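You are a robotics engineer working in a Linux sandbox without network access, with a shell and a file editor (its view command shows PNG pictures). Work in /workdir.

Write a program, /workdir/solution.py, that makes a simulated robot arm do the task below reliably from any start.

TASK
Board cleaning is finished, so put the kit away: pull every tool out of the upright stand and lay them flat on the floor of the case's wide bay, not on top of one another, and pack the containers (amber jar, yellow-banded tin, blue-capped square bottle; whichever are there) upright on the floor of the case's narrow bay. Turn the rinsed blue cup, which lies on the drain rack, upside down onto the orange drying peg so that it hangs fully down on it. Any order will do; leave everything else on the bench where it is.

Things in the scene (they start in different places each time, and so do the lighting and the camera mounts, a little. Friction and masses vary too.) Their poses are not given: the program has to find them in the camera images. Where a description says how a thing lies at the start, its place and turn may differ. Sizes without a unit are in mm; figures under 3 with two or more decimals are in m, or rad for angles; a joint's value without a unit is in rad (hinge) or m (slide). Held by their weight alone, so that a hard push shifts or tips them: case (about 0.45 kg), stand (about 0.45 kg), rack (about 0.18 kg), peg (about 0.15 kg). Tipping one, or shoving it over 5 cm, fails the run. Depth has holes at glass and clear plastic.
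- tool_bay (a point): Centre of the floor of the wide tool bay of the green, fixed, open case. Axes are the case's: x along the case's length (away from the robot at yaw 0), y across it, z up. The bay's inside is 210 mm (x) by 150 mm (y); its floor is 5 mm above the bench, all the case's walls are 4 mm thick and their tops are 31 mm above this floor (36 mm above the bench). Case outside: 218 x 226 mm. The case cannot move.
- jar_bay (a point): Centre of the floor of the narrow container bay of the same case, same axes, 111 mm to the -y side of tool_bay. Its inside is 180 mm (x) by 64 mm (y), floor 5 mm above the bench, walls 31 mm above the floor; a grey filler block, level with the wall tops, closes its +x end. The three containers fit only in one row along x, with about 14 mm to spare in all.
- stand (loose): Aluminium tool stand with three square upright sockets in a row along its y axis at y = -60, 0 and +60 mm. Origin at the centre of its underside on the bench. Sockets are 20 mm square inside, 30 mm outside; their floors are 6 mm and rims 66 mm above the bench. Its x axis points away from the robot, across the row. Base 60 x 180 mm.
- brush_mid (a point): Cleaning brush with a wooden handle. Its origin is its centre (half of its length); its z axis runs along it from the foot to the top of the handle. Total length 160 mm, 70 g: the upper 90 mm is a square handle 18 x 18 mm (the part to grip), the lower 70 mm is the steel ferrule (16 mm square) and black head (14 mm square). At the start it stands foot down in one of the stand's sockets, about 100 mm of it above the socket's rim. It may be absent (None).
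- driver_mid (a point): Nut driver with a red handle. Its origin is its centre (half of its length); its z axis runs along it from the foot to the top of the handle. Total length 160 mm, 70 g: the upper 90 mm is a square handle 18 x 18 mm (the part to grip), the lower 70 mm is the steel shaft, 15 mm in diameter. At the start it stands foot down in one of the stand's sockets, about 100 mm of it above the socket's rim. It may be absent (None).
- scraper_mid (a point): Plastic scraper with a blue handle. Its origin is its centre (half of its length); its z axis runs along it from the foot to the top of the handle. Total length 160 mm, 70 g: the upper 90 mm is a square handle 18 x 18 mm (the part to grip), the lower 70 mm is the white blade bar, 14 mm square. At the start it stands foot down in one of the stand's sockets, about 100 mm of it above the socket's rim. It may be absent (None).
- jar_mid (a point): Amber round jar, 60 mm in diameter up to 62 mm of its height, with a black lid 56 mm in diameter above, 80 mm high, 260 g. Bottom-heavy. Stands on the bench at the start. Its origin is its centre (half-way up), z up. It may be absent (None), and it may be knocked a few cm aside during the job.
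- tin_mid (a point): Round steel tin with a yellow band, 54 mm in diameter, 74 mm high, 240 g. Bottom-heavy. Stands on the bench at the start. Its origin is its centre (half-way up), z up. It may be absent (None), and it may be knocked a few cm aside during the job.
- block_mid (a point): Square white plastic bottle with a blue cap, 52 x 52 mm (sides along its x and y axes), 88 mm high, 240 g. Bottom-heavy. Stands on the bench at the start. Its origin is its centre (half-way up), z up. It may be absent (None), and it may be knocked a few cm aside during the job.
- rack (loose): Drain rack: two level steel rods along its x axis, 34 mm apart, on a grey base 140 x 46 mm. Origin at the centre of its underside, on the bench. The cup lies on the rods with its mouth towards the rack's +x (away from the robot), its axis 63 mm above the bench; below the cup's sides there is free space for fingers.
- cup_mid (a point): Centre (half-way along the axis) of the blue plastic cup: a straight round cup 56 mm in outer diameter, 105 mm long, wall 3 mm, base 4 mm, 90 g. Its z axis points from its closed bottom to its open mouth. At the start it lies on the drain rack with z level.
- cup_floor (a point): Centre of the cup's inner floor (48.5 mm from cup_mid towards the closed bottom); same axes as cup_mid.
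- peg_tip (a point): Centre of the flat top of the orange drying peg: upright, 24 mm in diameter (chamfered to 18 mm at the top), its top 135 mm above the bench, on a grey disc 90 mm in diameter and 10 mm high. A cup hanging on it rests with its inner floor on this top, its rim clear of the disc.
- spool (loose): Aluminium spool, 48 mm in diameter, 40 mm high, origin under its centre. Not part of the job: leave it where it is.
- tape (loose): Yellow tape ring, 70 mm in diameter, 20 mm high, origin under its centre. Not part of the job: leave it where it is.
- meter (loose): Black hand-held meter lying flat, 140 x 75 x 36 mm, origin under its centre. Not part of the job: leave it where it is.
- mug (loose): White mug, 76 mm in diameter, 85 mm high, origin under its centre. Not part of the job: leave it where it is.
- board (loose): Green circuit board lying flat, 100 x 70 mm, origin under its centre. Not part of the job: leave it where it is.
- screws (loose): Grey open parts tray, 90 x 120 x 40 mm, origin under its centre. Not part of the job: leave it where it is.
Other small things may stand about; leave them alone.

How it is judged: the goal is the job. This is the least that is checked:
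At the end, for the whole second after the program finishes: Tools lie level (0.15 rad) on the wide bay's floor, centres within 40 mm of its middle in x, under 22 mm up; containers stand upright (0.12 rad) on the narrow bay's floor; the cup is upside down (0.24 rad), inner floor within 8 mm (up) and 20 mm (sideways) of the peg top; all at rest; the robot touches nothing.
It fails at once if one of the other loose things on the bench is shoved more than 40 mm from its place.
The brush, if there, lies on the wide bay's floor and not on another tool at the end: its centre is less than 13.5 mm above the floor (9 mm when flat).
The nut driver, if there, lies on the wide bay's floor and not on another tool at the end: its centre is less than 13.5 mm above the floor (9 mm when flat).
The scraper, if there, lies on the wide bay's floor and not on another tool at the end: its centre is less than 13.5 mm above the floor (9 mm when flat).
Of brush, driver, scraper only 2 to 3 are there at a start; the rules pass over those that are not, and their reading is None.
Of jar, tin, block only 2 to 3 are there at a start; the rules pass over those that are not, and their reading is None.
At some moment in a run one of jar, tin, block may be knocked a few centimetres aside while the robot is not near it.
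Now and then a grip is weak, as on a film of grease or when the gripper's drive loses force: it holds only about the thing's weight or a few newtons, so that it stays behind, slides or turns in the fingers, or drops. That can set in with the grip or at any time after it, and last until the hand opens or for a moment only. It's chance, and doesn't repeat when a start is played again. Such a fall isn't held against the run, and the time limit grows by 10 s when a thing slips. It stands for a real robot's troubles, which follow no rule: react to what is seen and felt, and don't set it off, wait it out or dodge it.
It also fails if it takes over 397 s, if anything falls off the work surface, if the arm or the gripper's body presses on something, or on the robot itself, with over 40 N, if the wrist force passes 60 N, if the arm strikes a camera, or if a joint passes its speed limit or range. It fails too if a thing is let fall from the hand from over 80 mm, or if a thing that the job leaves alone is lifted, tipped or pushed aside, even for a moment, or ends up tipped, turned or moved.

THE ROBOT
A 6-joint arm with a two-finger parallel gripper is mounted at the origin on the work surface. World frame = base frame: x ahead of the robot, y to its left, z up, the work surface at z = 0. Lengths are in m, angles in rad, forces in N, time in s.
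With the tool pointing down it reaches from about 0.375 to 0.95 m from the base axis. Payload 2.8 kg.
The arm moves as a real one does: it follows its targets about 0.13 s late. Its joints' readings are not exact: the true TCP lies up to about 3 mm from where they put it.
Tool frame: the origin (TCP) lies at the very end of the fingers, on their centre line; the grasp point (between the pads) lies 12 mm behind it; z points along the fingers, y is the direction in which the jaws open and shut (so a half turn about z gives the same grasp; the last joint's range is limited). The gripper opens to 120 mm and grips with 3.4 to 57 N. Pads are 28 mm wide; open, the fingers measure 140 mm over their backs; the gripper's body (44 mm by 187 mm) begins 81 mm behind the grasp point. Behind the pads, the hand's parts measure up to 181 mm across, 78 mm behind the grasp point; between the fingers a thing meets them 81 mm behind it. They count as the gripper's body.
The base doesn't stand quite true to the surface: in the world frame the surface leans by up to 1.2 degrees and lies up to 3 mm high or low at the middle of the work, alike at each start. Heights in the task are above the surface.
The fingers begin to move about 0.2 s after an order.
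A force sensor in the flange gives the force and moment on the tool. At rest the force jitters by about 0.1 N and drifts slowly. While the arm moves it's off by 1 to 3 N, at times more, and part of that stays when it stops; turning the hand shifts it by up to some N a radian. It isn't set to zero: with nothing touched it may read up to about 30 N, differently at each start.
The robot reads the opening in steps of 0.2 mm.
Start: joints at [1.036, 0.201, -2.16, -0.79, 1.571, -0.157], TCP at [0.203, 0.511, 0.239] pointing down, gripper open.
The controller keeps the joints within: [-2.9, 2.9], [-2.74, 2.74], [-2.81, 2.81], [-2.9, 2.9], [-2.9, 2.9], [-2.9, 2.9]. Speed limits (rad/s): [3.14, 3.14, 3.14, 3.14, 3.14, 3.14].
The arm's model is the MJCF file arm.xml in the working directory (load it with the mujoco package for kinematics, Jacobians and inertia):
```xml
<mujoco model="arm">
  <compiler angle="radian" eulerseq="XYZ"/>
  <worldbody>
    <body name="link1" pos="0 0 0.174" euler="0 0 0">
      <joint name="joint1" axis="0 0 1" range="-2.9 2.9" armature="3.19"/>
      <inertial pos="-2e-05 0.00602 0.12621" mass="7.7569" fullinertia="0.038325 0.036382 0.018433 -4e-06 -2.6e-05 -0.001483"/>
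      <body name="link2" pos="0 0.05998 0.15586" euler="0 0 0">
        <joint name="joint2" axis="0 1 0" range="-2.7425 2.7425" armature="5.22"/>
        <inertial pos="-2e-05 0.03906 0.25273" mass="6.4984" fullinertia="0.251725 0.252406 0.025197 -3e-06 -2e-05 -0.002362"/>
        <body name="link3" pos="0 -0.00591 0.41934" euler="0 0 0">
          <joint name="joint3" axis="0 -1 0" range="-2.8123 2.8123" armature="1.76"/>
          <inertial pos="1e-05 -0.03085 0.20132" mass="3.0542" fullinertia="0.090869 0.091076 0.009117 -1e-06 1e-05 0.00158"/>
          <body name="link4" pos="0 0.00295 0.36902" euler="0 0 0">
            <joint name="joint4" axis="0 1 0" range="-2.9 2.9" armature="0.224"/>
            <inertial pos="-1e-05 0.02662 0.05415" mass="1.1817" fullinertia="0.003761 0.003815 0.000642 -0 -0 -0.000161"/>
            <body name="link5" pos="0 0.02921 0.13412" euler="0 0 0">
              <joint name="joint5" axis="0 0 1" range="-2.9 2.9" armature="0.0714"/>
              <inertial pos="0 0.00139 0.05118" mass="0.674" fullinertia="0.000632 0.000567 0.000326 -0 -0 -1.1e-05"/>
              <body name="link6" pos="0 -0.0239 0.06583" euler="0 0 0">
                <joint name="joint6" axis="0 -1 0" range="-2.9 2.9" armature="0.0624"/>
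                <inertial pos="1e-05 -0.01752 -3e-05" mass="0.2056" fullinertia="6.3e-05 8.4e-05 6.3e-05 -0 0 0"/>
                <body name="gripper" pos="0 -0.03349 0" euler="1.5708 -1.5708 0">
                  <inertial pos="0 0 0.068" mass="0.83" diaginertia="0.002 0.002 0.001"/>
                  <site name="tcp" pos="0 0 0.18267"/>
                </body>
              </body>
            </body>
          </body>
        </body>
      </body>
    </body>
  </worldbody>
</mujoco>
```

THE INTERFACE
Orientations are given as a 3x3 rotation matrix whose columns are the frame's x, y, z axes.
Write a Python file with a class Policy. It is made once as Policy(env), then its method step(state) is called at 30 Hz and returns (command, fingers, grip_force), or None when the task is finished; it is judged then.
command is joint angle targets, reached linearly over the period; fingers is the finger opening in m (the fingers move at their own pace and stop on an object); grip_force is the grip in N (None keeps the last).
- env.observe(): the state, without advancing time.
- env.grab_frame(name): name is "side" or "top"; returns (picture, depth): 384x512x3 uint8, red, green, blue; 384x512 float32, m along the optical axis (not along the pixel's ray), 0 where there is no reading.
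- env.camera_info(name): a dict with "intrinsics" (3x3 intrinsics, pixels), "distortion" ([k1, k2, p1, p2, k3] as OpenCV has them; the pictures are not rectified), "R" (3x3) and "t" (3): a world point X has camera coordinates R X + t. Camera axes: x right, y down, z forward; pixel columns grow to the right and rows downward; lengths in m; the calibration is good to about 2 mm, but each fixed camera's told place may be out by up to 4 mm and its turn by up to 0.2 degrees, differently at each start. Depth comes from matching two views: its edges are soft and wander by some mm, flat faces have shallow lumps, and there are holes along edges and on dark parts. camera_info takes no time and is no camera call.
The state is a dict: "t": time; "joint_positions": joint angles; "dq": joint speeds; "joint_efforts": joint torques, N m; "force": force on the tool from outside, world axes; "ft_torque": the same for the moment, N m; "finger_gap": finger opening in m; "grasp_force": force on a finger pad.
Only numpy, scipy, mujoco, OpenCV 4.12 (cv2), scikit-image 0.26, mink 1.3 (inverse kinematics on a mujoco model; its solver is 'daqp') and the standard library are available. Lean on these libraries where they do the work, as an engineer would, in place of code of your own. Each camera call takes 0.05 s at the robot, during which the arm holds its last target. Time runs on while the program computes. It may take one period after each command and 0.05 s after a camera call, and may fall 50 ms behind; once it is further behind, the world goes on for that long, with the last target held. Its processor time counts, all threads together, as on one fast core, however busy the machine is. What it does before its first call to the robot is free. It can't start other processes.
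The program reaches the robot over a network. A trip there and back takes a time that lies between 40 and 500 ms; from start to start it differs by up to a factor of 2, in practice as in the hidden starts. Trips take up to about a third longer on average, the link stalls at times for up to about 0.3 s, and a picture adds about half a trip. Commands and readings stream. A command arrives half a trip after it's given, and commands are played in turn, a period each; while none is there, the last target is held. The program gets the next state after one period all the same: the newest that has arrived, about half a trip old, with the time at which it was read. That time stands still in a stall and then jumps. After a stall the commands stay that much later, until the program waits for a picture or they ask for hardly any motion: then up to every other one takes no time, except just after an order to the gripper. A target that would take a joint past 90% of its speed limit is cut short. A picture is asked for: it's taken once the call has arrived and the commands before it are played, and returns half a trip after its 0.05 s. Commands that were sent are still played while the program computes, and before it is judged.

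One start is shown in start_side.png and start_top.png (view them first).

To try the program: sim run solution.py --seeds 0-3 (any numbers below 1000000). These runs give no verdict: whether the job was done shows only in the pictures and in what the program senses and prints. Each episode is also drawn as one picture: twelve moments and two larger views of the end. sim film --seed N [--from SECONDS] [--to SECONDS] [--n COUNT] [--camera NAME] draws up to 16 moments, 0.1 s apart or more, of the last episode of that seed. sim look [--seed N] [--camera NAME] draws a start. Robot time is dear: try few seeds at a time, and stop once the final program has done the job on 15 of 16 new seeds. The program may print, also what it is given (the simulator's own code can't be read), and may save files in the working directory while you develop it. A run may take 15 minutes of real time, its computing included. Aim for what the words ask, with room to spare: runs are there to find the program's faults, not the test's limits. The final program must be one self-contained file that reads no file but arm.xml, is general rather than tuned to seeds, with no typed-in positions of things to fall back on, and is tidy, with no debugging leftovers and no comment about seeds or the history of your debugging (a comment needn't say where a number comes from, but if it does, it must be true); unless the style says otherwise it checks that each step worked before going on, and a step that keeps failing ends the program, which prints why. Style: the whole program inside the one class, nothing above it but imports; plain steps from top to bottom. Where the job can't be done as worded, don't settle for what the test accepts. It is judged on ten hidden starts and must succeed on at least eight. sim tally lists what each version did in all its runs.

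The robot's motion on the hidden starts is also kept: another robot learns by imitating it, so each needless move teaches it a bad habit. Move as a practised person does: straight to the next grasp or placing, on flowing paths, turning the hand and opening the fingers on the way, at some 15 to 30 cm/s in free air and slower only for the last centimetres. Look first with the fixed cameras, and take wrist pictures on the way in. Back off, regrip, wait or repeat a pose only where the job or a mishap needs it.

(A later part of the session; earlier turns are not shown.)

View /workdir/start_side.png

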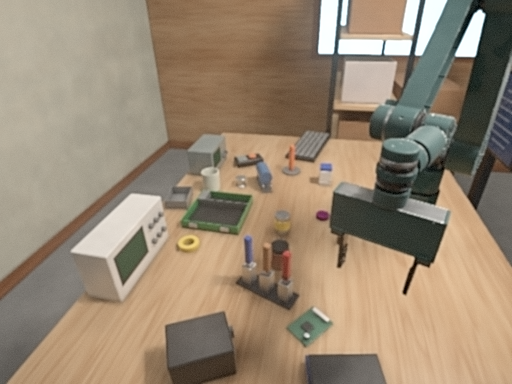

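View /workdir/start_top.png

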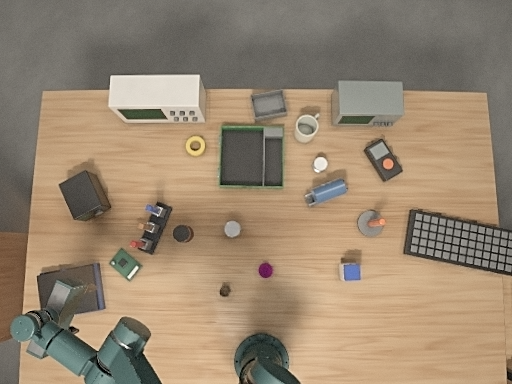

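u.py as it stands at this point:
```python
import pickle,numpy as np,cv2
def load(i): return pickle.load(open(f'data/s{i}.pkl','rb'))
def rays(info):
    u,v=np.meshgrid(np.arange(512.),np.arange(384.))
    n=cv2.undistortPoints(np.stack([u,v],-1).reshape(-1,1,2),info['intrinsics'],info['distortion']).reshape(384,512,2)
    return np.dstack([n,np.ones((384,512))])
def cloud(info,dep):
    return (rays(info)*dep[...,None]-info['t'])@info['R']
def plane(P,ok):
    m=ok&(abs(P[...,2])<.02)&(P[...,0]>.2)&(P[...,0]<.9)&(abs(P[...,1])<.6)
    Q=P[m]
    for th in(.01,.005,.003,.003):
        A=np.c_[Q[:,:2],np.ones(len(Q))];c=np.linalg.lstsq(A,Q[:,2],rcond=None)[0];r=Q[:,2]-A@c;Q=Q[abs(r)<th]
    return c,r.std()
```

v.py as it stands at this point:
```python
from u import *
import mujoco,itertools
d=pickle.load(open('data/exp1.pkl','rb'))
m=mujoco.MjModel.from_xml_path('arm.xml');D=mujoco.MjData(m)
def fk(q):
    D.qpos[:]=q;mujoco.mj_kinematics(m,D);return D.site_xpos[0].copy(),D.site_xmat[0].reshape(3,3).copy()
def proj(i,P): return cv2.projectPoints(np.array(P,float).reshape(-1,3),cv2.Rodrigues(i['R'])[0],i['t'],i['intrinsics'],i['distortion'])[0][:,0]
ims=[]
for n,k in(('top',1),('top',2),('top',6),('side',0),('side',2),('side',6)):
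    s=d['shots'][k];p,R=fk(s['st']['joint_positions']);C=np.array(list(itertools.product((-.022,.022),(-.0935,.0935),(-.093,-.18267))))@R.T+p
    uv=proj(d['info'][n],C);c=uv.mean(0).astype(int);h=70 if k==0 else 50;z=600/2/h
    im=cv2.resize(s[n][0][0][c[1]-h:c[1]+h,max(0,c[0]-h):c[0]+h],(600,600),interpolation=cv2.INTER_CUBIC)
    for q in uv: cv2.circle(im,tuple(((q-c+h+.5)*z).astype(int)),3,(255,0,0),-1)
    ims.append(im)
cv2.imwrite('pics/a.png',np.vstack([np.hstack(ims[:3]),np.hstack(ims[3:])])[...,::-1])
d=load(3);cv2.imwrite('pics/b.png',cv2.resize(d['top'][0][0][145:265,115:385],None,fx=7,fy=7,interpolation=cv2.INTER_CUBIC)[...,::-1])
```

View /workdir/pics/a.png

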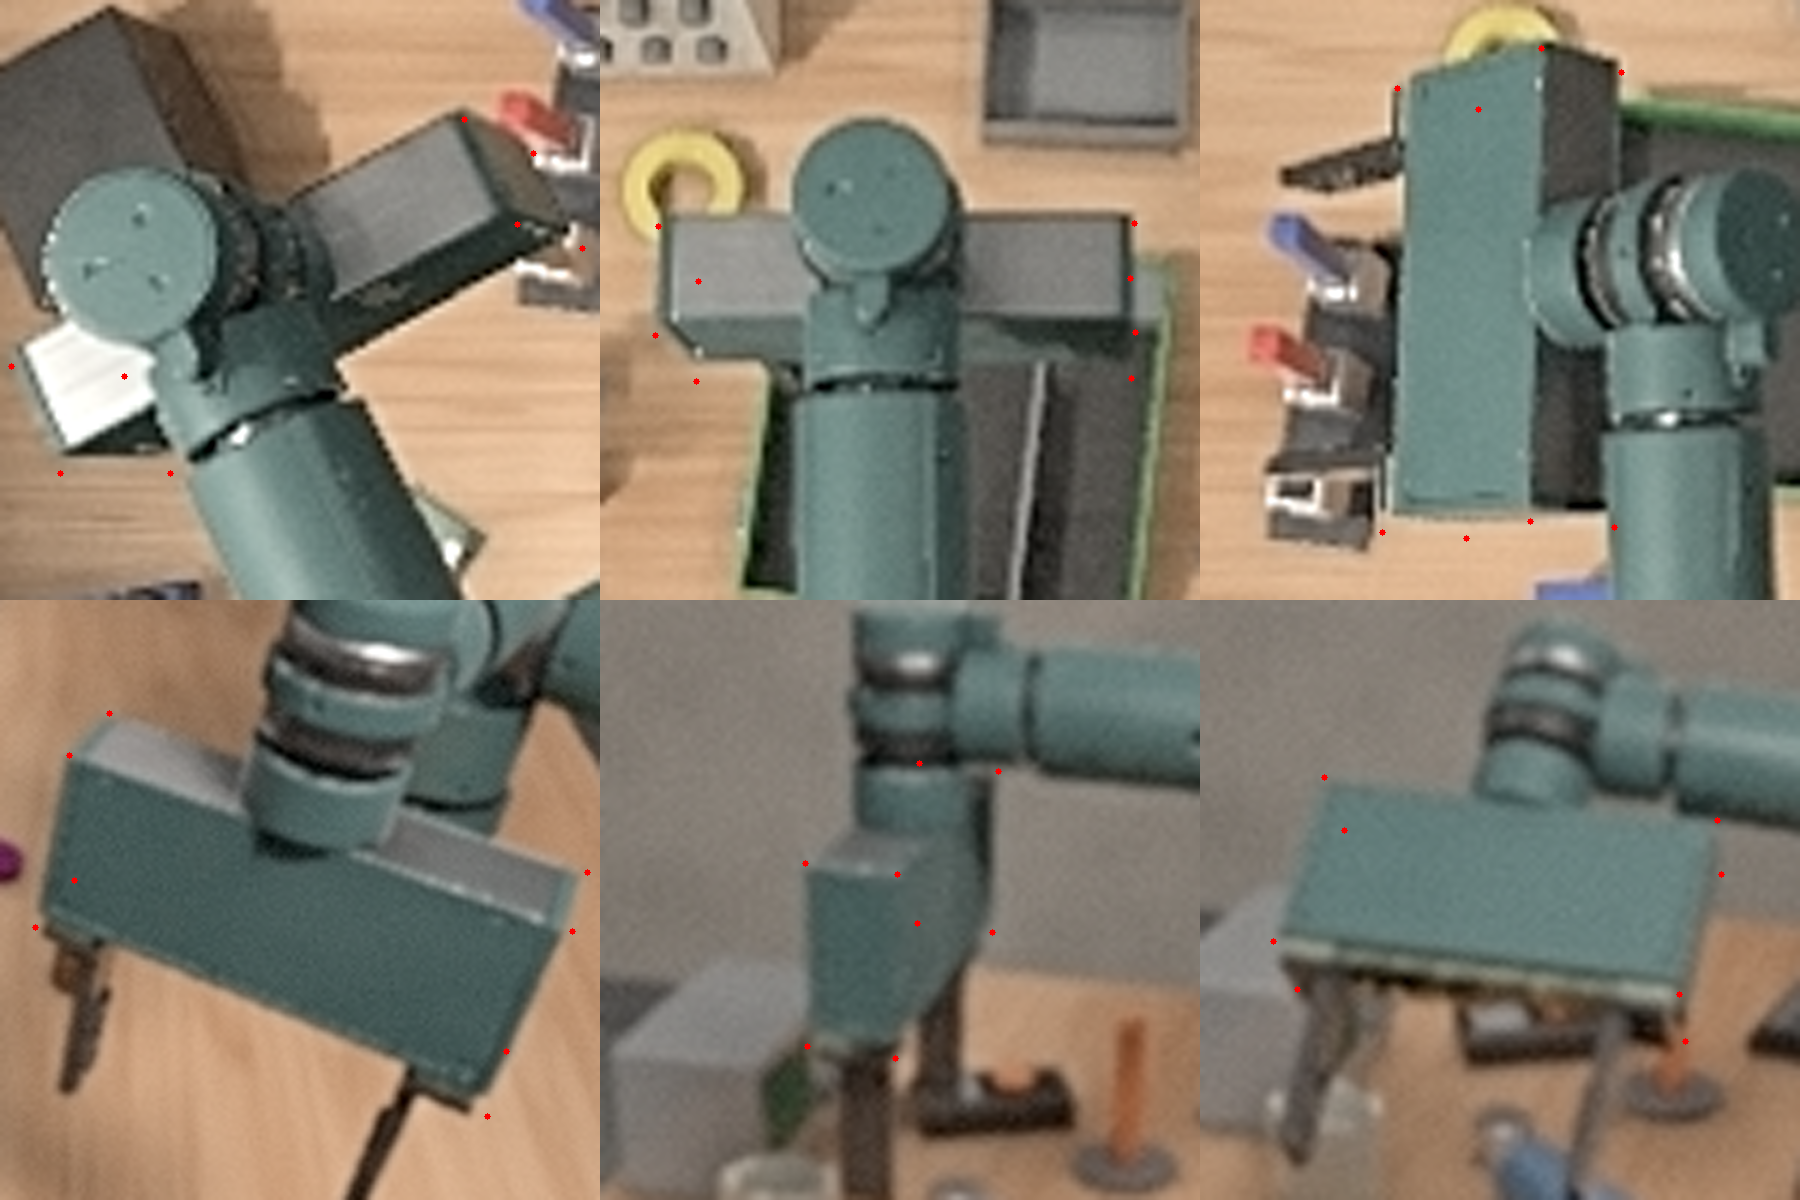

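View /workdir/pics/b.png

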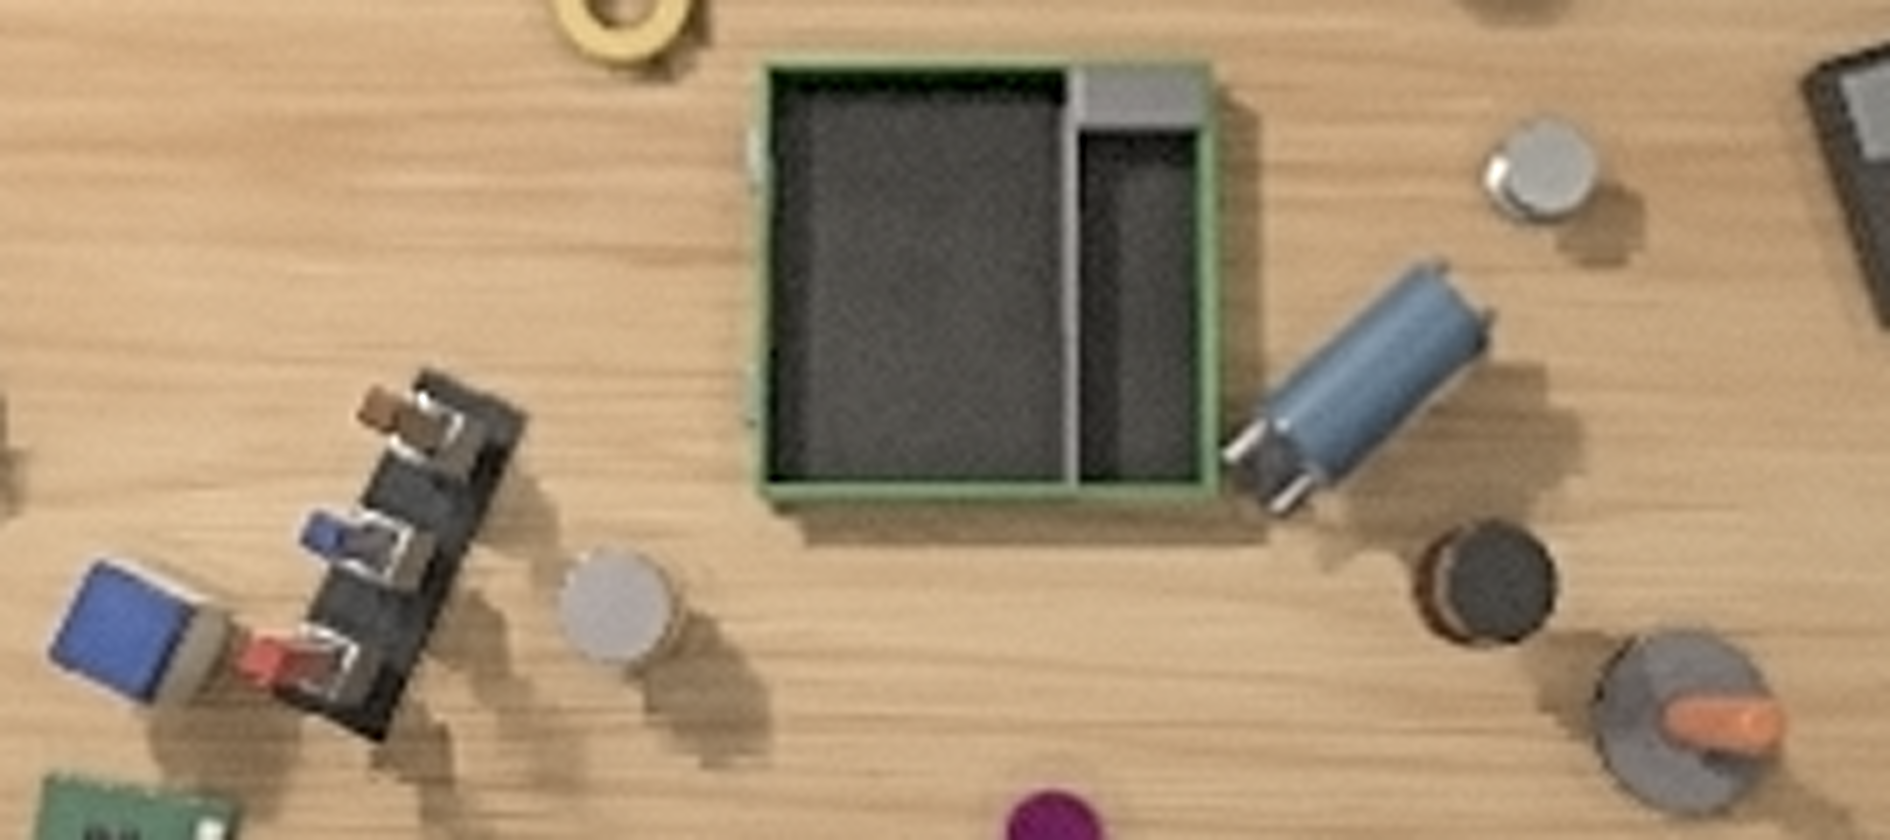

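```bash
cd /workdir; cat > h.py <<'E'
from u import *
import mujoco,itertools
from scipy.optimize import least_squares
from scipy.ndimage import map_coordinates
np.set_printoptions(precision=1,suppress=True,linewidth=200)
m=mujoco.MjModel.from_xml_path('arm.xml');D=mujoco.MjData(m)
def fk(q):
    D.qpos[:]=q;mujoco.mj_kinematics(m,D);return D.site_xpos[0].copy(),D.site_xmat[0].reshape(3,3).copy()
def proj(i,P): return cv2.projectPoints(np.array(P,float).reshape(-1,3),cv2.Rodrigues(i['R'])[0],i['t'],i['intrinsics'],i['distortion'])[0][:,0]
def sdf(Q,h):
    d=abs(Q)-h;return np.linalg.norm(np.maximum(d,0),axis=1)+np.minimum(d.max(1),0)
def edges(h,eye):
    P=[];T=[]
    for a in range(3):
        b,c=(a+1)%3,(a+2)%3
        for sb in(-1,1):
            for sc in(-1,1):
                if (sb*eye[b]>h[b])!=(sc*eye[c]>h[c]):
                    for t in np.arange(-h[a]+.005,h[a]-.004,.004):
                        p=np.zeros(3);p[a]=t;p[b]=sb*h[b];p[c]=sc*h[c];P.append(p);T.append(np.eye(3)[a])
    return np.array(P),np.array(T)
def fit(info,fr,q,h,zc,show=None):
    img,dep=fr;p,R=fk(q);c=p+R[:,2]*zc;eye=-info['R'].T@info['t'];P=cloud(info,dep)[dep>0];P=P[np.linalg.norm(P-c,axis=1)<.13]
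    off=np.zeros(3);ray=(c-eye)/np.linalg.norm(c-eye);e1=np.cross(ray,[1,0,0]);e1/=np.linalg.norm(e1);B=np.array([e1,np.cross(ray,e1)])
    for it in range(2):
        E,T=edges(h,(eye-c)@R);E=E@R.T+c+off;T=T@R.T
        uv=proj(info,E);t=proj(info,E+T*1e-3)-uv;n=np.c_[-t[:,1],t[:,0]];n/=np.linalg.norm(n,axis=1)[:,None]
        dm=map_coordinates(cv2.medianBlur(dep,5),uv[:,::-1].T,order=0);vis=(dm>(E@info['R'][2]+info['t'][2])-.025)|(dm==0);vis&=(uv>4).all(1)&(uv<[507,379]).all(1)
        J=np.stack([((proj(info,E+b*1e-3)-uv)*n).sum(1) for b in B],1)[vis];uv=uv[vis];n=n[vis]
        s=np.arange(-8,8.01,.1);X=(uv[:,None]+n[:,None]*s[None,:,None]).astype('float32')
        I=cv2.remap(img.astype('float32'),X[...,0],X[...,1],cv2.INTER_CUBIC);g=np.linalg.norm(I[:,10:]-I[:,:-10],axis=2);g/=g.max(1,keepdims=True)+15
        G=np.array(list(itertools.product(np.arange(-10,10.1,.25),repeat=2)));k=np.clip(np.rint(G@J.T*10+75).astype(int),0,150);sc=g[np.arange(len(g)),k].mean(1)
        off+=G[sc.argmax()]@B*1e-3
        Q=(P-c-off)@R;k=(abs(sdf(Q,h))<.012)&(np.hypot(Q[:,0],Q[:,1])>.04)&(np.sort(abs(Q)-h,1)[:,1]<-.007)
        r=least_squares(lambda x:sdf(Q[k]-x[0]*ray@R,h),[0.],loss='soft_l1',f_scale=.002);off+=r.x[0]*ray
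    return off*1e3,sc.max(),vis.sum(),k.sum()
if __name__=='__main__':
  d=pickle.load(open('data/exp1.pkl','rb'))
  for h,zc in(([.022,.0935,.0448],-.1378),([.021,.092,.043],-.1392),([.022,.092,.043],-.1392),([.021,.091,.042],-.1392)):
    print(h,zc)
    for s in d['shots']:
        print(s['p'].round(2),*[(lambda r:'%s %.2f %d %d'%r)(fit(d['info'][n],s[n][0],s['st']['joint_positions'],np.array(h),zc)) for n in('top','side')],sep='\t')
E
python h.py
```

```text
[0.022, 0.0935, 0.0448] -0.1378
[0.2 0.5 0.2 0.  0.  1.2]	[10.9  0.8  0.2] 0.38 102 708	[ 1.6 -2.5  6.4] 0.48 142 3350
[0.5 0.3 0.3 0.  0.  0.5]	[6.  3.6 1. ] 0.56 105 750	[-0.1 -3.9 -2.1] 0.43 115 1036
[0.6 0.1 0.2 0.  0.  0. ]	[ 5.3 -9.6  0.5] 0.47 113 643	[ 2.6 -5.8 -3.1] 0.49 108 528
[0.6 0.1 0.2 0.  0.  1.6]	[ 4.2 -0.6  0.6] 0.77 32 140	[ 1.2 -5.6  2.8] 0.43 134 943
[ 0.6 -0.2  0.2  0.   0.   0.8]	[3.7 0.2 0.7] 0.54 67 181	[ 0.6 -5.1 -6. ] 0.47 118 445
[ 0.7  0.   0.2  0.  -0.9  0. ]	[ 5.8 -0.5 -1.1] 0.46 136 1160	[ 3.8 -6.7 -5.1] 0.42 107 341
[0.6 0.3 0.3 0.9 0.  1.6]	[ 7.  -4.5  2.5] 0.51 103 1294	[ 1.3 -9.4  1.4] 0.38 129 1024
[0.4 0.  0.1 0.  0.  0. ]	[ 6.   0.2 -0.6] 0.67 95 491	[ 0.3 -4.7 -9.8] 0.55 76 314
[0.4 0.  0.1 0.  0.  0. ]	[ 6.3  0.2 -1. ] 0.63 82 503	[ 0.7 -6.   2.9] 0.52 99 326
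[0.021, 0.092, 0.043] -0.1392
[0.2 0.5 0.2 0.  0.  1.2]	[6.8 3.2 1.4] 0.55 100 685	[ 1.2 -1.2  3.1] 0.56 131 2891
[0.5 0.3 0.3 0.  0.  0.5]	[6.2 0.8 1.3] 0.62 102 680	[ 0.7 -2.3  1.8] 0.50 120 972
[0.6 0.1 0.2 0.  0.  0. ]	[6.2 0.2 1.1] 0.60 92 696	[ 2.4 -4.  -3.8] 0.50 95 486
[0.6 0.1 0.2 0.  0.  1.6]	[ 6.7 -0.3  0.9] 0.69 35 143	[ 1.1 -4.6 -2.1] 0.50 129 851
[ 0.6 -0.2  0.2  0.   0.   0.8]	[5.2 0.2 1.8] 0.55 64 166	[-0.8 -3.4 -1.4] 0.50 123 443
[ 0.7  0.   0.2  0.  -0.9  0. ]	[ 3.9 -2.7  0.8] 0.52 132 1091	[ 0.3 -5.3 -2.2] 0.45 100 319
[0.6 0.3 0.3 0.9 0.  1.6]	[ 5.7 -1.4  2. ] 0.71 99 1168	[ 0.4 -6.5  0.4] 0.43 121 947
[0.4 0.  0.1 0.  0.  0. ]	[ 5.3 -2.  -0.3] 0.61 88 465	[ -0.   -3.2 -12.1] 0.53 64 280
[0.4 0.  0.1 0.  0.  0. ]	[ 5.5  0.5 -0.7] 0.61 73 474	[ 1.1 -4.4 -0.2] 0.57 90 285
[0.022, 0.092, 0.043] -0.1392
[0.2 0.5 0.2 0.  0.  1.2]	[6.3 3.1 1.1] 0.46 102 710	[ 0.7 -2.1  2.5] 0.53 131 2937
[0.5 0.3 0.3 0.  0.  0.5]	[6.2 1.1 1.3] 0.62 106 713	[ 0.5 -2.6  1.6] 0.48 120 1009
[0.6 0.1 0.2 0.  0.  0. ]	[ 5.7 -0.3  0.9] 0.56 102 731	[ 2.4 -4.2 -2.8] 0.48 101 508
[0.6 0.1 0.2 0.  0.  1.6]	[ 5.7 -0.6  1. ] 0.79 30 137	[ 1.4 -5.6 -2.2] 0.50 129 864
[ 0.6 -0.2  0.2  0.   0.   0.8]	[ 4.5 -0.6  1.7] 0.57 62 171	[-0.6 -4.2 -1.6] 0.49 121 456
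[ 0.7  0.   0.2  0.  -0.9  0. ]	[ 3.9 -2.8 -0.3] 0.46 133 1108	[ 0.8 -5.4 -1.2] 0.39 110 333
[0.6 0.3 0.3 0.9 0.  1.6]	[ 5.8 -1.7  1.1] 0.65 99 1189	[ 0.7 -7.8  0.2] 0.42 123 966
[0.4 0.  0.1 0.  0.  0. ]	[ 6.  -2.  -0.3] 0.67 90 488	[  0.2  -3.2 -11. ] 0.56 71 301
[0.4 0.  0.1 0.  0.  0. ]	[ 5.8 -2.  -0.6] 0.63 75 500	[ 0.7 -4.4 -0.7] 0.54 95 302
[0.021, 0.091, 0.042] -0.1392
[0.2 0.5 0.2 0.  0.  1.2]	[9.1 2.2 2.3] 0.60 97 643	[-0.  -0.7  2.9] 0.52 128 2766
[0.5 0.3 0.3 0.  0.  0.5]	[ 7.1 -0.9  2.3] 0.63 97 649	[ 0.3 -1.3  1.6] 0.50 117 934
[0.6 0.1 0.2 0.  0.  0. ]	[ 6.1 -2.9  2.2] 0.57 93 662	[ 2.1 -3.  -3.4] 0.49 92 485
[0.6 0.1 0.2 0.  0.  1.6]	[ 7.8 -0.4  1.9] 0.69 34 142	[ 2.1 -4.5 -2.1] 0.50 124 815
[ 0.6 -0.2  0.2  0.   0.   0.8]	[2.2 3.1 2.1] 0.56 59 154	[-0.7 -2.8 -0.7] 0.52 120 431
[ 0.7  0.   0.2  0.  -0.9  0. ]	[ 4.2 -2.7  0.9] 0.53 130 1045	[ 0.4 -4.2 -2.3] 0.47 97 309
[0.6 0.3 0.3 0.9 0.  1.6]	[ 6.2 -1.2  2.3] 0.65 103 1137	[ 4.5 -6.4  0.4] 0.35 94 887
[0.4 0.  0.1 0.  0.  0. ]	[ 4.5 -1.5  0.7] 0.66 88 453	[  0.4  -2.2 -12.8] 0.51 66 274
[0.4 0.  0.1 0.  0.  0. ]	[ 5.2 -1.2  0.3] 0.62 73 456	[ 1.3 -3.2 -1.1] 0.58 91 280
```

```bash
cd /workdir; python - <<'E'
s=open('h.py').read()
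s=s.replace("n/=np.linalg.norm(n,axis=1)[:,None]","n/=np.linalg.norm(n,axis=1)[:,None];n*=np.sign(((uv-proj(info,c+off))*n).sum(1))[:,None]")
s=s.replace("g=np.linalg.norm(I[:,10:]-I[:,:-10],axis=2);g/=g.max(1,keepdims=True)+15","I=I[...,2]-I[...,0] if MODE==0 else I[...,1]-I[...,0] if MODE==1 else (I[...,1]-I[...,0])/(I[...,1]+I[...,0]+30)*200;g=np.maximum(I[:,:-10]-I[:,10:],0);g/=g.max(1,keepdims=True)+10")
s=s.replace("for h,zc in(([.022,.0935,.0448],-.1378),([.021,.092,.043],-.1392),([.022,.092,.043],-.1392),([.021,.091,.042],-.1392)):","for MODE,h,zc in((0,[.022,.0925,.0435],-.1392),(1,[.022,.0925,.0435],-.1392),(2,[.022,.0925,.0435],-.1392),(1,[.021,.0915,.0435],-.1392),(1,[.022,.0935,.0448],-.1378)):")
open('h.py','w').write(s)
E
python h.py
```

```text
[0.022, 0.0925, 0.0435] -0.1392
[0.2 0.5 0.2 0.  0.  1.2]	[4.9 3.3 0.6] 0.28 100 717	[ 0.7 -2.1  2.5] 0.49 132 3001
[0.5 0.3 0.3 0.  0.  0.5]	[5.3 2.4 0.8] 0.49 104 737	[ 1.1 -3.   1. ] 0.37 120 1021
[0.6 0.1 0.2 0.  0.  0. ]	[5.1 0.2 0.4] 0.41 102 744	[ 1.6 -5.1 -0.2] 0.32 99 511
[0.6 0.1 0.2 0.  0.  1.6]	[6.1 0.7 0.4] 0.57 33 154	[ 2.3 -5.5 -0.6] 0.35 130 885
[ 0.6 -0.2  0.2  0.   0.   0.8]	[ 4.4 -1.   1.1] 0.47 62 174	[-0.6 -4.6  0.9] 0.30 122 465
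[ 0.7  0.   0.2  0.  -0.9  0. ]	[ 1.9 -0.5  1. ] 0.32 131 1180	[ 2.2 -5.7 -2.6] 0.38 108 337
[0.6 0.3 0.3 0.9 0.  1.6]	[ 5.9 -1.7  0.9] 0.49 100 1215	[ 2.6 -3.1 -3.9] 0.25 123 1056
[0.4 0.  0.1 0.  0.  0. ]	[ 5.3  0.7 -0.7] 0.51 92 508	[ 1.8 -3.7 -5. ] 0.47 81 309
[0.4 0.  0.1 0.  0.  0. ]	[ 4.8  0.7 -1.1] 0.50 75 509	[ 2.8 -4.4 -5.3] 0.46 93 301
[0.022, 0.0925, 0.0435] -0.1392
[0.2 0.5 0.2 0.  0.  1.2]	[3.7 6.2 1.2] 0.27 89 734	[ 0.7 -2.1  2.5] 0.40 133 2990
[0.5 0.3 0.3 0.  0.  0.5]	[5.5 2.9 0.8] 0.41 104 735	[ 1.6 -2.9  2. ] 0.31 120 1027
[0.6 0.1 0.2 0.  0.  0. ]	[6.1 0.7 0.5] 0.31 100 722	[ 1.9 -5.  -0.7] 0.28 96 515
[0.6 0.1 0.2 0.  0.  1.6]	[6.1 0.7 0.4] 0.45 34 154	[ 3.  -5.5 -0.1] 0.29 126 891
[ 0.6 -0.2  0.2  0.   0.   0.8]	[ 3.2 -1.1  0.9] 0.37 63 154	[-0.1 -4.7  0.6] 0.26 122 468
[ 0.7  0.   0.2  0.  -0.9  0. ]	[ 1.9 -0.5  1. ] 0.29 131 1180	[ 1.5 -5.8 -2.9] 0.32 108 334
[0.6 0.3 0.3 0.9 0.  1.6]	[ 5.8 -2.5  1.3] 0.41 100 1220	[ 2.6 -3.1 -3.9] 0.23 123 1056
[0.4 0.  0.1 0.  0.  0. ]	[ 5.   1.2 -0.7] 0.37 92 503	[ 1.7 -3.9 -2.9] 0.39 81 310
[0.4 0.  0.1 0.  0.  0. ]	[ 5.1  1.2 -1.1] 0.36 78 506	[ 3.1 -4.5 -4. ] 0.39 90 301
[0.022, 0.0925, 0.0435] -0.1392
[0.2 0.5 0.2 0.  0.  1.2]	[6.4 7.7 1.5] 0.22 93 703	[ 2.1 -2.7  6.9] 0.29 138 3238
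[0.5 0.3 0.3 0.  0.  0.5]	[1.5 3.3 0.5] 0.27 81 747	[ 2.7 -2.6  3. ] 0.27 93 1003
[0.6 0.1 0.2 0.  0.  0. ]	[2.  1.  0.2] 0.23 79 730	[ 0.2 -5.3 -1.6] 0.25 112 514
[0.6 0.1 0.2 0.  0.  1.6]	[3.1 3.2 0.4] 0.35 30 131	[ 2.4 -5.6  3.9] 0.24 129 896
[ 0.6 -0.2  0.2  0.   0.   0.8]	[ 1.2 -0.4  0.6] 0.25 61 148	[-2.7 -4.3  5.6] 0.22 123 459
[ 0.7  0.   0.2  0.  -0.9  0. ]	[-0.7 -1.9  2.9] 0.26 132 1254	[-3.5 -6.7  5.5] 0.25 110 354
[0.6 0.3 0.3 0.9 0.  1.6]	[ 2.6  1.3 -0. ] 0.31 99 1202	[  2.8 -12.7   4.2] 0.20 92 871
[0.4 0.  0.1 0.  0.  0. ]	[ 9.5  3.7 -0.6] 0.25 73 477	[  3.8  -3.7 -12.6] 0.30 77 303
[0.4 0.  0.1 0.  0.  0. ]	[ 1.8  3.7 -1.2] 0.24 69 485	[-3.  -4.9 -3.4] 0.34 67 299
[0.021, 0.0915, 0.0435] -0.1392
[0.2 0.5 0.2 0.  0.  1.2]	[3.  5.8 1.4] 0.29 85 695	[ 0.8 -1.   3.5] 0.41 132 2895
[0.5 0.3 0.3 0.  0.  0.5]	[5.5 3.1 1. ] 0.41 93 689	[ 0.7 -1.9  1.9] 0.32 120 973
[0.6 0.1 0.2 0.  0.  0. ]	[5.8 1.2 0.6] 0.32 88 698	[ 1.8 -3.8 -0.8] 0.29 93 505
[0.6 0.1 0.2 0.  0.  1.6]	[7.1 0.7 0.4] 0.45 35 131	[ 2.7 -4.5  0.3] 0.30 126 863
[ 0.6 -0.2  0.2  0.   0.   0.8]	[ 5.  -0.4  1.7] 0.38 61 160	[-0.9 -3.2 -0. ] 0.26 124 451
[ 0.7  0.   0.2  0.  -0.9  0. ]	[1.9 0.6 2.2] 0.28 131 1160	[ 1.6 -4.7 -3. ] 0.33 101 320
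[0.6 0.3 0.3 0.9 0.  1.6]	[ 5.9 -1.9  2.1] 0.42 98 1177	[ 3.  -2.9 -2.7] 0.22 119 1012
[0.4 0.  0.1 0.  0.  0. ]	[ 4.5  1.  -0.7] 0.36 89 458	[ 2.1 -2.8 -3.3] 0.40 79 290
[0.4 0.  0.1 0.  0.  0. ]	[ 4.1  2.2 -1.2] 0.34 72 458	[ 3.2 -3.6 -3.7] 0.42 79 282
[0.022, 0.0935, 0.0448] -0.1378
[0.2 0.5 0.2 0.  0.  1.2]	[4.5 6.6 1.4] 0.23 104 748	[ 1.4 -2.4  6.2] 0.35 142 3334
[0.5 0.3 0.3 0.  0.  0.5]	[6.  2.1 0.8] 0.42 107 746	[ 1.8 -4.1  6.2] 0.30 123 1130
[0.6 0.1 0.2 0.  0.  0. ]	[6.5 0.4 0.7] 0.31 104 755	[ 1.5 -6.4  4.4] 0.27 98 545
[0.6 0.1 0.2 0.  0.  1.6]	[5.3 0.7 0.5] 0.45 36 155	[ 3.  -5.6  3.1] 0.28 133 938
[ 0.6 -0.2  0.2  0.   0.   0.8]	[ 4.2 -1.1  0.9] 0.36 67 176	[ 0.6 -5.5  4.5] 0.24 129 480
[ 0.7  0.   0.2  0.  -0.9  0. ]	[ 0.7 -0.7  1.8] 0.29 137 1261	[-0.7 -7.1 -1.3] 0.31 110 347
[0.6 0.3 0.3 0.9 0.  1.6]	[ 4.9 -3.7  2. ] 0.41 103 1288	[ 2.4 -3.4 -3.8] 0.22 126 1135
[0.4 0.  0.1 0.  0.  0. ]	[ 5.   0.7 -0.6] 0.37 97 520	[ 1.5 -5.  -2.3] 0.38 82 322
[0.4 0.  0.1 0.  0.  0. ]	[ 5.1  1.  -1. ] 0.36 83 522	[ 2.6 -5.8 -1.9] 0.39 90 310
```

```bash
cd /workdir; cat > v.py <<'E'
from h import *
np.set_printoptions(precision=3)
d=pickle.load(open('data/exp1.pkl','rb'));L=d['log']
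t=np.array([l[0]['t'] for l in L]);qm=np.array([l[0]['joint_positions'] for l in L]);qc=np.array([l[1] for l in L]);dq=np.array([l[0]['dq'] for l in L])
cuts=[0]+[i for i in range(1,len(t)) if t[i]-t[i-1]>.45]+[len(t)]
for a,b in zip(cuts,cuts[1:]):
    if b-a<30: continue
    out=[]
    tc=t[a]+np.arange(b-a)/30
    for j in range(6):
        if np.ptp(qc[a:b,j])<.05: out.append(np.nan);continue
        ls=np.arange(0,.6,.002);e=[np.std(np.interp(t[a:b]-l,tc,qc[a:b,j])-qm[a:b,j]) for l in ls];out.append(ls[np.argmin(e)])
    print(a,b,np.array(out)-np.nanmin(out),np.nanmin(out))
s0=L[780][0];s1=L[828][0];F=s1['force']-s0['force'];M=s1['ft_torque']-s0['ft_torque'];print(F,M,M[1]/F[0],(M[1]+.014*F[2])/F[0],(M[1]-.014*F[2])/F[0])
for i in range(836,880,3):print(fk(qm[i])[0]*1e3,dq[i],L[i][0]['ft_torque'])
E
python v.py
```

```text
13 85 [0.    0.024 0.054 0.032   nan 0.   ] 0.324
85 157 [0.    0.    0.056 0.02    nan   nan] 0.328
157 214 [nan nan nan nan nan  0.] 0.33
214 286 [0.    0.088 0.06    nan   nan 0.002] 0.34400000000000003
286 358 [0.022 0.01  0.008 0.002 0.016 0.   ] 0.332
358 460 [0.024 0.    0.066 0.02  0.044 0.034] 0.366
460 562 [0.    0.046 0.002 0.03  0.002 0.   ] 0.338
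562 634 [nan nan nan nan nan nan] nan
634 888 [  nan 0.      nan 0.002   nan   nan] 0.41600000000000004
[-14.095   0.572  30.86 ] [0.715 3.318 0.185] -0.23537479489080268 -0.2660262148701254 -0.20472337491147996
[440.124  -0.002   4.401] [ 0.001  0.001  0.     0.001 -0.     0.   ] [0.684 3.044 0.095]
[440.123  -0.003   4.403] [-0.    -0.004  0.001  0.008 -0.     0.001] [0.659 2.981 0.101]
[440.095  -0.006   4.548] [-0.001 -0.097  0.027  0.204  0.     0.023] [0.192 0.768 0.042]
[442.098  -0.352   8.965] [ 0.002 -0.215 -0.     0.22   0.006  0.   ] [-0.001 -0.295 -0.076]
[442.57   -0.524  15.418] [ 0.009 -0.315 -0.083  0.253  0.009  0.   ] [-0.024 -0.328 -0.079]
[441.773  -0.385  23.769] [ 0.005 -0.354 -0.066  0.275  0.005 -0.001] [-0.033 -0.294 -0.089]
[441.942  -0.418  33.612] [ 0.001 -0.385 -0.06   0.322  0.002 -0.001] [-0.037 -0.305 -0.08 ]
[441.94   -0.413  43.164] [ 0.001 -0.408 -0.054  0.353  0.001  0.   ] [-0.028 -0.309 -0.086]
[441.923  -0.394  52.179] [ 0.    -0.418 -0.044  0.373 -0.    -0.   ] [-0.041 -0.319 -0.082]
[441.899  -0.383  62.787] [-0.001 -0.412 -0.033  0.375 -0.    -0.   ] [-0.025 -0.292 -0.083]
[441.876  -0.371  72.171] [-0.001 -0.388 -0.022  0.364  0.001 -0.   ] [-0.04  -0.305 -0.078]
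[441.852  -0.362  80.802] [-0.    -0.349 -0.012  0.335 -0.     0.   ] [-0.023 -0.312 -0.09 ]
[441.837  -0.354  88.33 ] [-0.    -0.294 -0.004  0.289  0.     0.   ] [-0.027 -0.312 -0.1  ]
[441.311  -0.243  94.099] [ 0.    -0.223 -0.007  0.234  0.     0.001] [-0.028 -0.311 -0.084]
[440.869  -0.154  97.828] [ 0.    -0.144 -0.001  0.15   0.001  0.   ] [-0.032 -0.329 -0.107]
/workdir/v.py:13: RuntimeWarning: All-NaN axis encountered
  print(a,b,np.array(out)-np.nanmin(out),np.nanmin(out))
```

```bash
cd /workdir; cat > solution.py <<'E'
import itertools
from collections import deque
from types import SimpleNamespace as Record

import cv2
import mink
import mujoco
import numpy as np
from scipy import ndimage
from scipy.interpolate import BPoly, PchipInterpolator
from scipy.optimize import least_squares
from scipy.spatial import cKDTree
from scipy.spatial.transform import Rotation


class Policy:
    """Puts the kit away: the tools first, then the cup, then the containers.

    Places are in the bench frame: the top camera's world, levelled on the bench.
    A solid is a box or a cylinder: centre p, axes R, half sizes.
    A hand pose is (x, y, z, tilt about x, tilt about y, yaw); all angles zero is fingers down.
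    """

    class Stuck(Exception):
        """The job cannot go on; the text says why."""

    PERIOD = 1 / 30
    UP = np.array([0.0, 0.0, 1.0])
    DOWN = np.diag([1.0, -1.0, -1.0])
    SPEED, ACCEL, JOINT_SPEED = 0.28, 0.7, 1.7
    TURN_LEVER = 0.2                    # a radian of turn counts as this much path
    TRIES = 5
    GRIP = {"tool": 25.0, "cup": 18.0, "container": 16.0}

    FLOOR, WALL_TOP = 0.005, 0.036
    BAY_Y, BAY_X = -0.111, (-0.105, 0.075)      # the narrow bay, from the wide bay's centre
    PEG_TOP = 0.135
    TOOL = (0.009, 0.009, 0.080)
    CUP = (0.028, 0.028, 0.0525)
    CONTAINERS = {"jar": (0.030, 0.030, 0.040), "tin": (0.027, 0.027, 0.037),
                  "bottle": (0.026, 0.026, 0.044)}
    HAND_BODY, HAND_BODY_BACK = (0.022, 0.0925, 0.0435), 0.1392     # as the cameras see it
    SENSOR_BACK = 0.21                  # from the TCP to the point that moments refer to

    # Weights on red, green and blue that make a thing brighter than what is behind it.
    ON_WOOD, GREEN_ON_WOOD, ON_DARK = (-1, 0, 1), (-1, 1, 0), (0.3, 0.4, 0.3)

    def __init__(self, env):
        self.model = mujoco.MjModel.from_xml_path("arm.xml")
        self.arm = mink.Configuration(self.model)
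        self.tcp_task = mink.FrameTask("tcp", "site", 1.0, 0.3, lm_damping=1e-3)
        self.link_ids, self.link_balls = self.make_link_balls()
        self.env = env
        self.cameras = {name: self.make_camera(name) for name in ("top", "side")}
        self.state = env.observe()
        self.q = np.array(self.state["joint_positions"])
        self.opening, self.grip = 0.12, None
        self.forces = deque(maxlen=12)
        self.things, self.fixtures = [], []
        self.rise = 0.0                 # how far the hand must rise before it may move sideways
        self.script = self.job()

    def step(self, state):
        self.state = state
        self.forces.append(np.r_[state["force"], state["ft_torque"]])
        try:
            next(self.script)
        except StopIteration:
            return None
        except self.Stuck as why:
            print(f"Stopped: {why}")
            return None
        return self.q, self.opening, self.grip

    # ------------------------------------------------------------------ the job

    def job(self):
        self.survey()
        while not all(thing.status == "done" for thing in self.things):
            unseen = [t for t in self.things if t.status == "lost"]
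            waiting = [t for t in self.things if t.status == "waiting"]
            if not unseen and not waiting:
                unseen = [t for t in self.things if t.status == "placed"]
            if unseen:
                yield from self.search(unseen[0])
            else:
                yield from self.put_away(self.choose_plan(waiting))
        print("Everything is put away.")

    def put_away(self, plan):
        thing = plan.thing
        thing.tries += 1
        if thing.tries > self.TRIES:
            raise self.Stuck(f"the {thing.name} is not in its place after {self.TRIES} tries")
        if not (yield from self.reach(plan)):
            return
        if not (yield from self.grasp(plan)):
            return
        if not (yield from self.carry(plan)):
            return
        if not (yield from self.set_down(plan)):
            return
        yield from self.release(plan)

    def mishap(self, thing, what):
        print(f"{self.state['t']:.1f} s, {thing.name}: {what}")
        thing.status = "lost"
        return False

    def reach(self, plan):
        """Brings the open fingers round the thing."""
        thing, pick = plan.thing, plan.pick
        if plan.pause:
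            if not (yield from self.follow(plan.path, plan.opening)):
                return self.mishap(thing, "bumped into something on the way to it")
            yield from self.wait(4)
            self.rise = 0.0
            if thing.kind == "container":
                if not self.still_there(thing, self.look("side")):
                    return self.mishap(thing, "has moved")
            else:
                self.look("top")
            plan.path = self.straight(pick.pose, 0.15)
        arrived = yield from self.follow(plan.path, plan.opening)
        self.rise = self.rise_to_clear(thing)
        return arrived or self.mishap(thing, "the fingers met something")

    def grasp(self, plan):
        """Closes the fingers, looks round meanwhile, and checks the grip."""
        thing = plan.thing
        thing.status = "held"
        self.opening, self.grip = 0.0, self.GRIP[thing.kind]
        yield from self.wait(4)
        self.review(self.look("top"))
        for _ in range(40):
            yield
            gap, force = self.state["finger_gap"], self.state["grasp_force"]
            if force > 0.7 * self.grip or gap < thing.half[1]:
                break
        if force > 0.7 * self.grip and abs(gap - 2 * thing.half[1]) < 0.008:
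            return True
        yield from self.open_fingers(plan.opening)
        return self.mishap(thing, f"poor grip ({gap * 1000:.0f} mm, {force:.0f} N)")

    def carry(self, plan):
        """Takes the thing to just above its place and checks how it sits in the fingers."""
        thing = plan.thing
        self.rise = plan.lift
        for _ in range(3):
            path = self.plan_carry(plan)
            if path is None:
                yield from self.open_fingers(plan.opening)
                return self.mishap(thing, "no way to carry it")
            arrived = yield from self.follow(path, held=thing)
            self.rise = 0.0
            self.move_with_hand(thing, plan.grasp)
            if not self.holds(thing):
                return self.mishap(thing, "slipped out of the fingers")
            if thing.kind == "container" and arrived:
                return True
            yield from self.wait(4)
            grasp = self.seen_grasp(thing, plan.grasp)
            if grasp is plan.grasp and arrived:
                return True
            print(f"{self.state['t']:.1f} s, {thing.name}: has shifted in the fingers")
            plan.grasp = grasp
        return True

    def set_down(self, plan):
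        """Lowers the thing; if a container lands on a wall, steps off it and tries again."""
        thing, goal = plan.thing, plan.place.pose.copy()
        in_bay = thing.kind == "container" and plan.place.final
        for _ in range(6):
            before = np.mean(list(self.forces)[-4:], axis=0)
            path = self.straight(goal, 0.035 if in_bay else 0.08)
            arrived = yield from self.follow(path, held=thing, unloaded=before)
            self.move_with_hand(thing, plan.grasp)
            if not self.holds(thing):
                return self.mishap(thing, "slipped out of the fingers")
            if arrived or not in_bay:
                return True
            touched = self.hand_pose(self.touch_q)
            if touched[2] - goal[2] < self.WALL_TOP - self.FLOOR - 0.006:
                return True
            print(f"{self.state['t']:.1f} s, {thing.name}: landed on the edge of the bay")
            yield from self.wait(12)
            push = self.peak_load - before
            moment = push[3:] + np.cross((self.SENSOR_BACK + goal[2]) * self.UP, push[:3])
            contact = np.array([-moment[1], moment[0]])
            here = self.hand_pose(self.q)
            slid = max(0.0, touched[2] - self.hand_pose(self.state["joint_positions"])[2])
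            goal[:2] -= 0.0022 * contact / np.linalg.norm(contact)
            goal[2] = max(goal[2] - slid, self.WALL_TOP + 0.004)
            yield from self.follow(self.straight(np.r_[goal[:2], here[2] + 0.005, goal[3:]], 0.03))
            yield from self.wait(10)
        raise self.Stuck(f"the {thing.name} does not go into the narrow bay")

    def release(self, plan):
        thing = plan.thing
        thing.status = "placed" if plan.place.final else "waiting"
        thing.aim = Record(p=thing.p.copy(), offset=self.offset("top", thing.p))
        self.opening = 2 * thing.half[1] + 0.012
        self.rise = self.rise_to_clear(thing)
        yield from self.wait(5)
        self.review(self.look("top"), under_hand=thing)

    def search(self, thing):
        """Moves the arm out of the top camera's way as far as needed, and finds the thing."""
        for radius in (0.05, 0.15, 0.3):
            yield from self.step_aside(thing.p, radius)
            view = self.look("top")
            self.review(view)
            if thing.status in ("waiting", "done") or self.find(thing, view, far=True):
                return
        raise self.Stuck(f"the {thing.name} is nowhere to be seen")

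    def review(self, view, under_hand=None):
        """Follows knocked containers and checks what has been put away, as far as it shows."""
        for thing in self.things:
            if thing is under_hand or not self.in_sight(thing, view):
                continue
            if thing.status == "placed" or (thing.status == "waiting" and thing.kind == "container"):
                if not self.find(thing, view):
                    self.mishap(thing, "is not where it was")

    def in_place(self, thing):
        x, y, z = (thing.p - self.case.p) @ self.case.R
        upness = thing.R[2, 2]
        if thing.kind == "tool":
            sideways = abs(thing.R[:, 2] @ self.case.R[:, 1]) * thing.half[2]
            return (abs(x) < 0.035 and abs(y) + sideways < 0.075
                    and z < self.FLOOR + 0.014 and abs(upness) < 0.12)
        if thing.kind == "cup":
            return (np.linalg.norm((thing.p - self.peg.p)[:2]) < 0.02 and upness < -0.97
                    and abs(z + thing.half[2] - 0.004 - self.PEG_TOP) < 0.007)
        leaves_room = thing.status == "placed" or x > self.bay_slot(thing) - 0.004
        return (abs(y - self.BAY_Y) < 0.012 and self.BAY_X[0] < x < self.BAY_X[1] and leaves_room
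                and upness > 0.99 and z - thing.half[2] < self.FLOOR + 0.008)

    # ------------------------------------------------------------------ moving

    def wait(self, steps):
        for _ in range(steps):
            yield

    def holds(self, thing):
        return self.state["finger_gap"] > thing.half[1]

    def open_fingers(self, opening):
        self.opening = opening
        yield from self.wait(14)

    def rise_to_clear(self, thing):
        return max(0.0, self.top_of(thing) + 0.02 - self.hand_pose(self.q)[2])

    def move_with_hand(self, thing, grasp):
        p, R = self.frame(self.hand_pose(self.state["joint_positions"]))
        thing.p, thing.R = p + R @ grasp.p, R @ grasp.R

    def follow(self, path, opening=None, held=None, unloaded=None):
        """Plays a path. Returns False if it was cut short by a contact or by a lost grip."""
        for i, q in enumerate(path.joints):
            self.q = q
            if opening is not None and i >= path.clear_from:
                self.opening = opening
            yield
            load = self.forces[-1]
            if (np.linalg.norm((load - self.forces[0])[:3]) > 14
                    or (unloaded is not None and load[2] - unloaded[2] > 7)):
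                self.touch_q = np.array(self.state["joint_positions"])
                self.q = self.touch_q.copy() if unloaded is None else q
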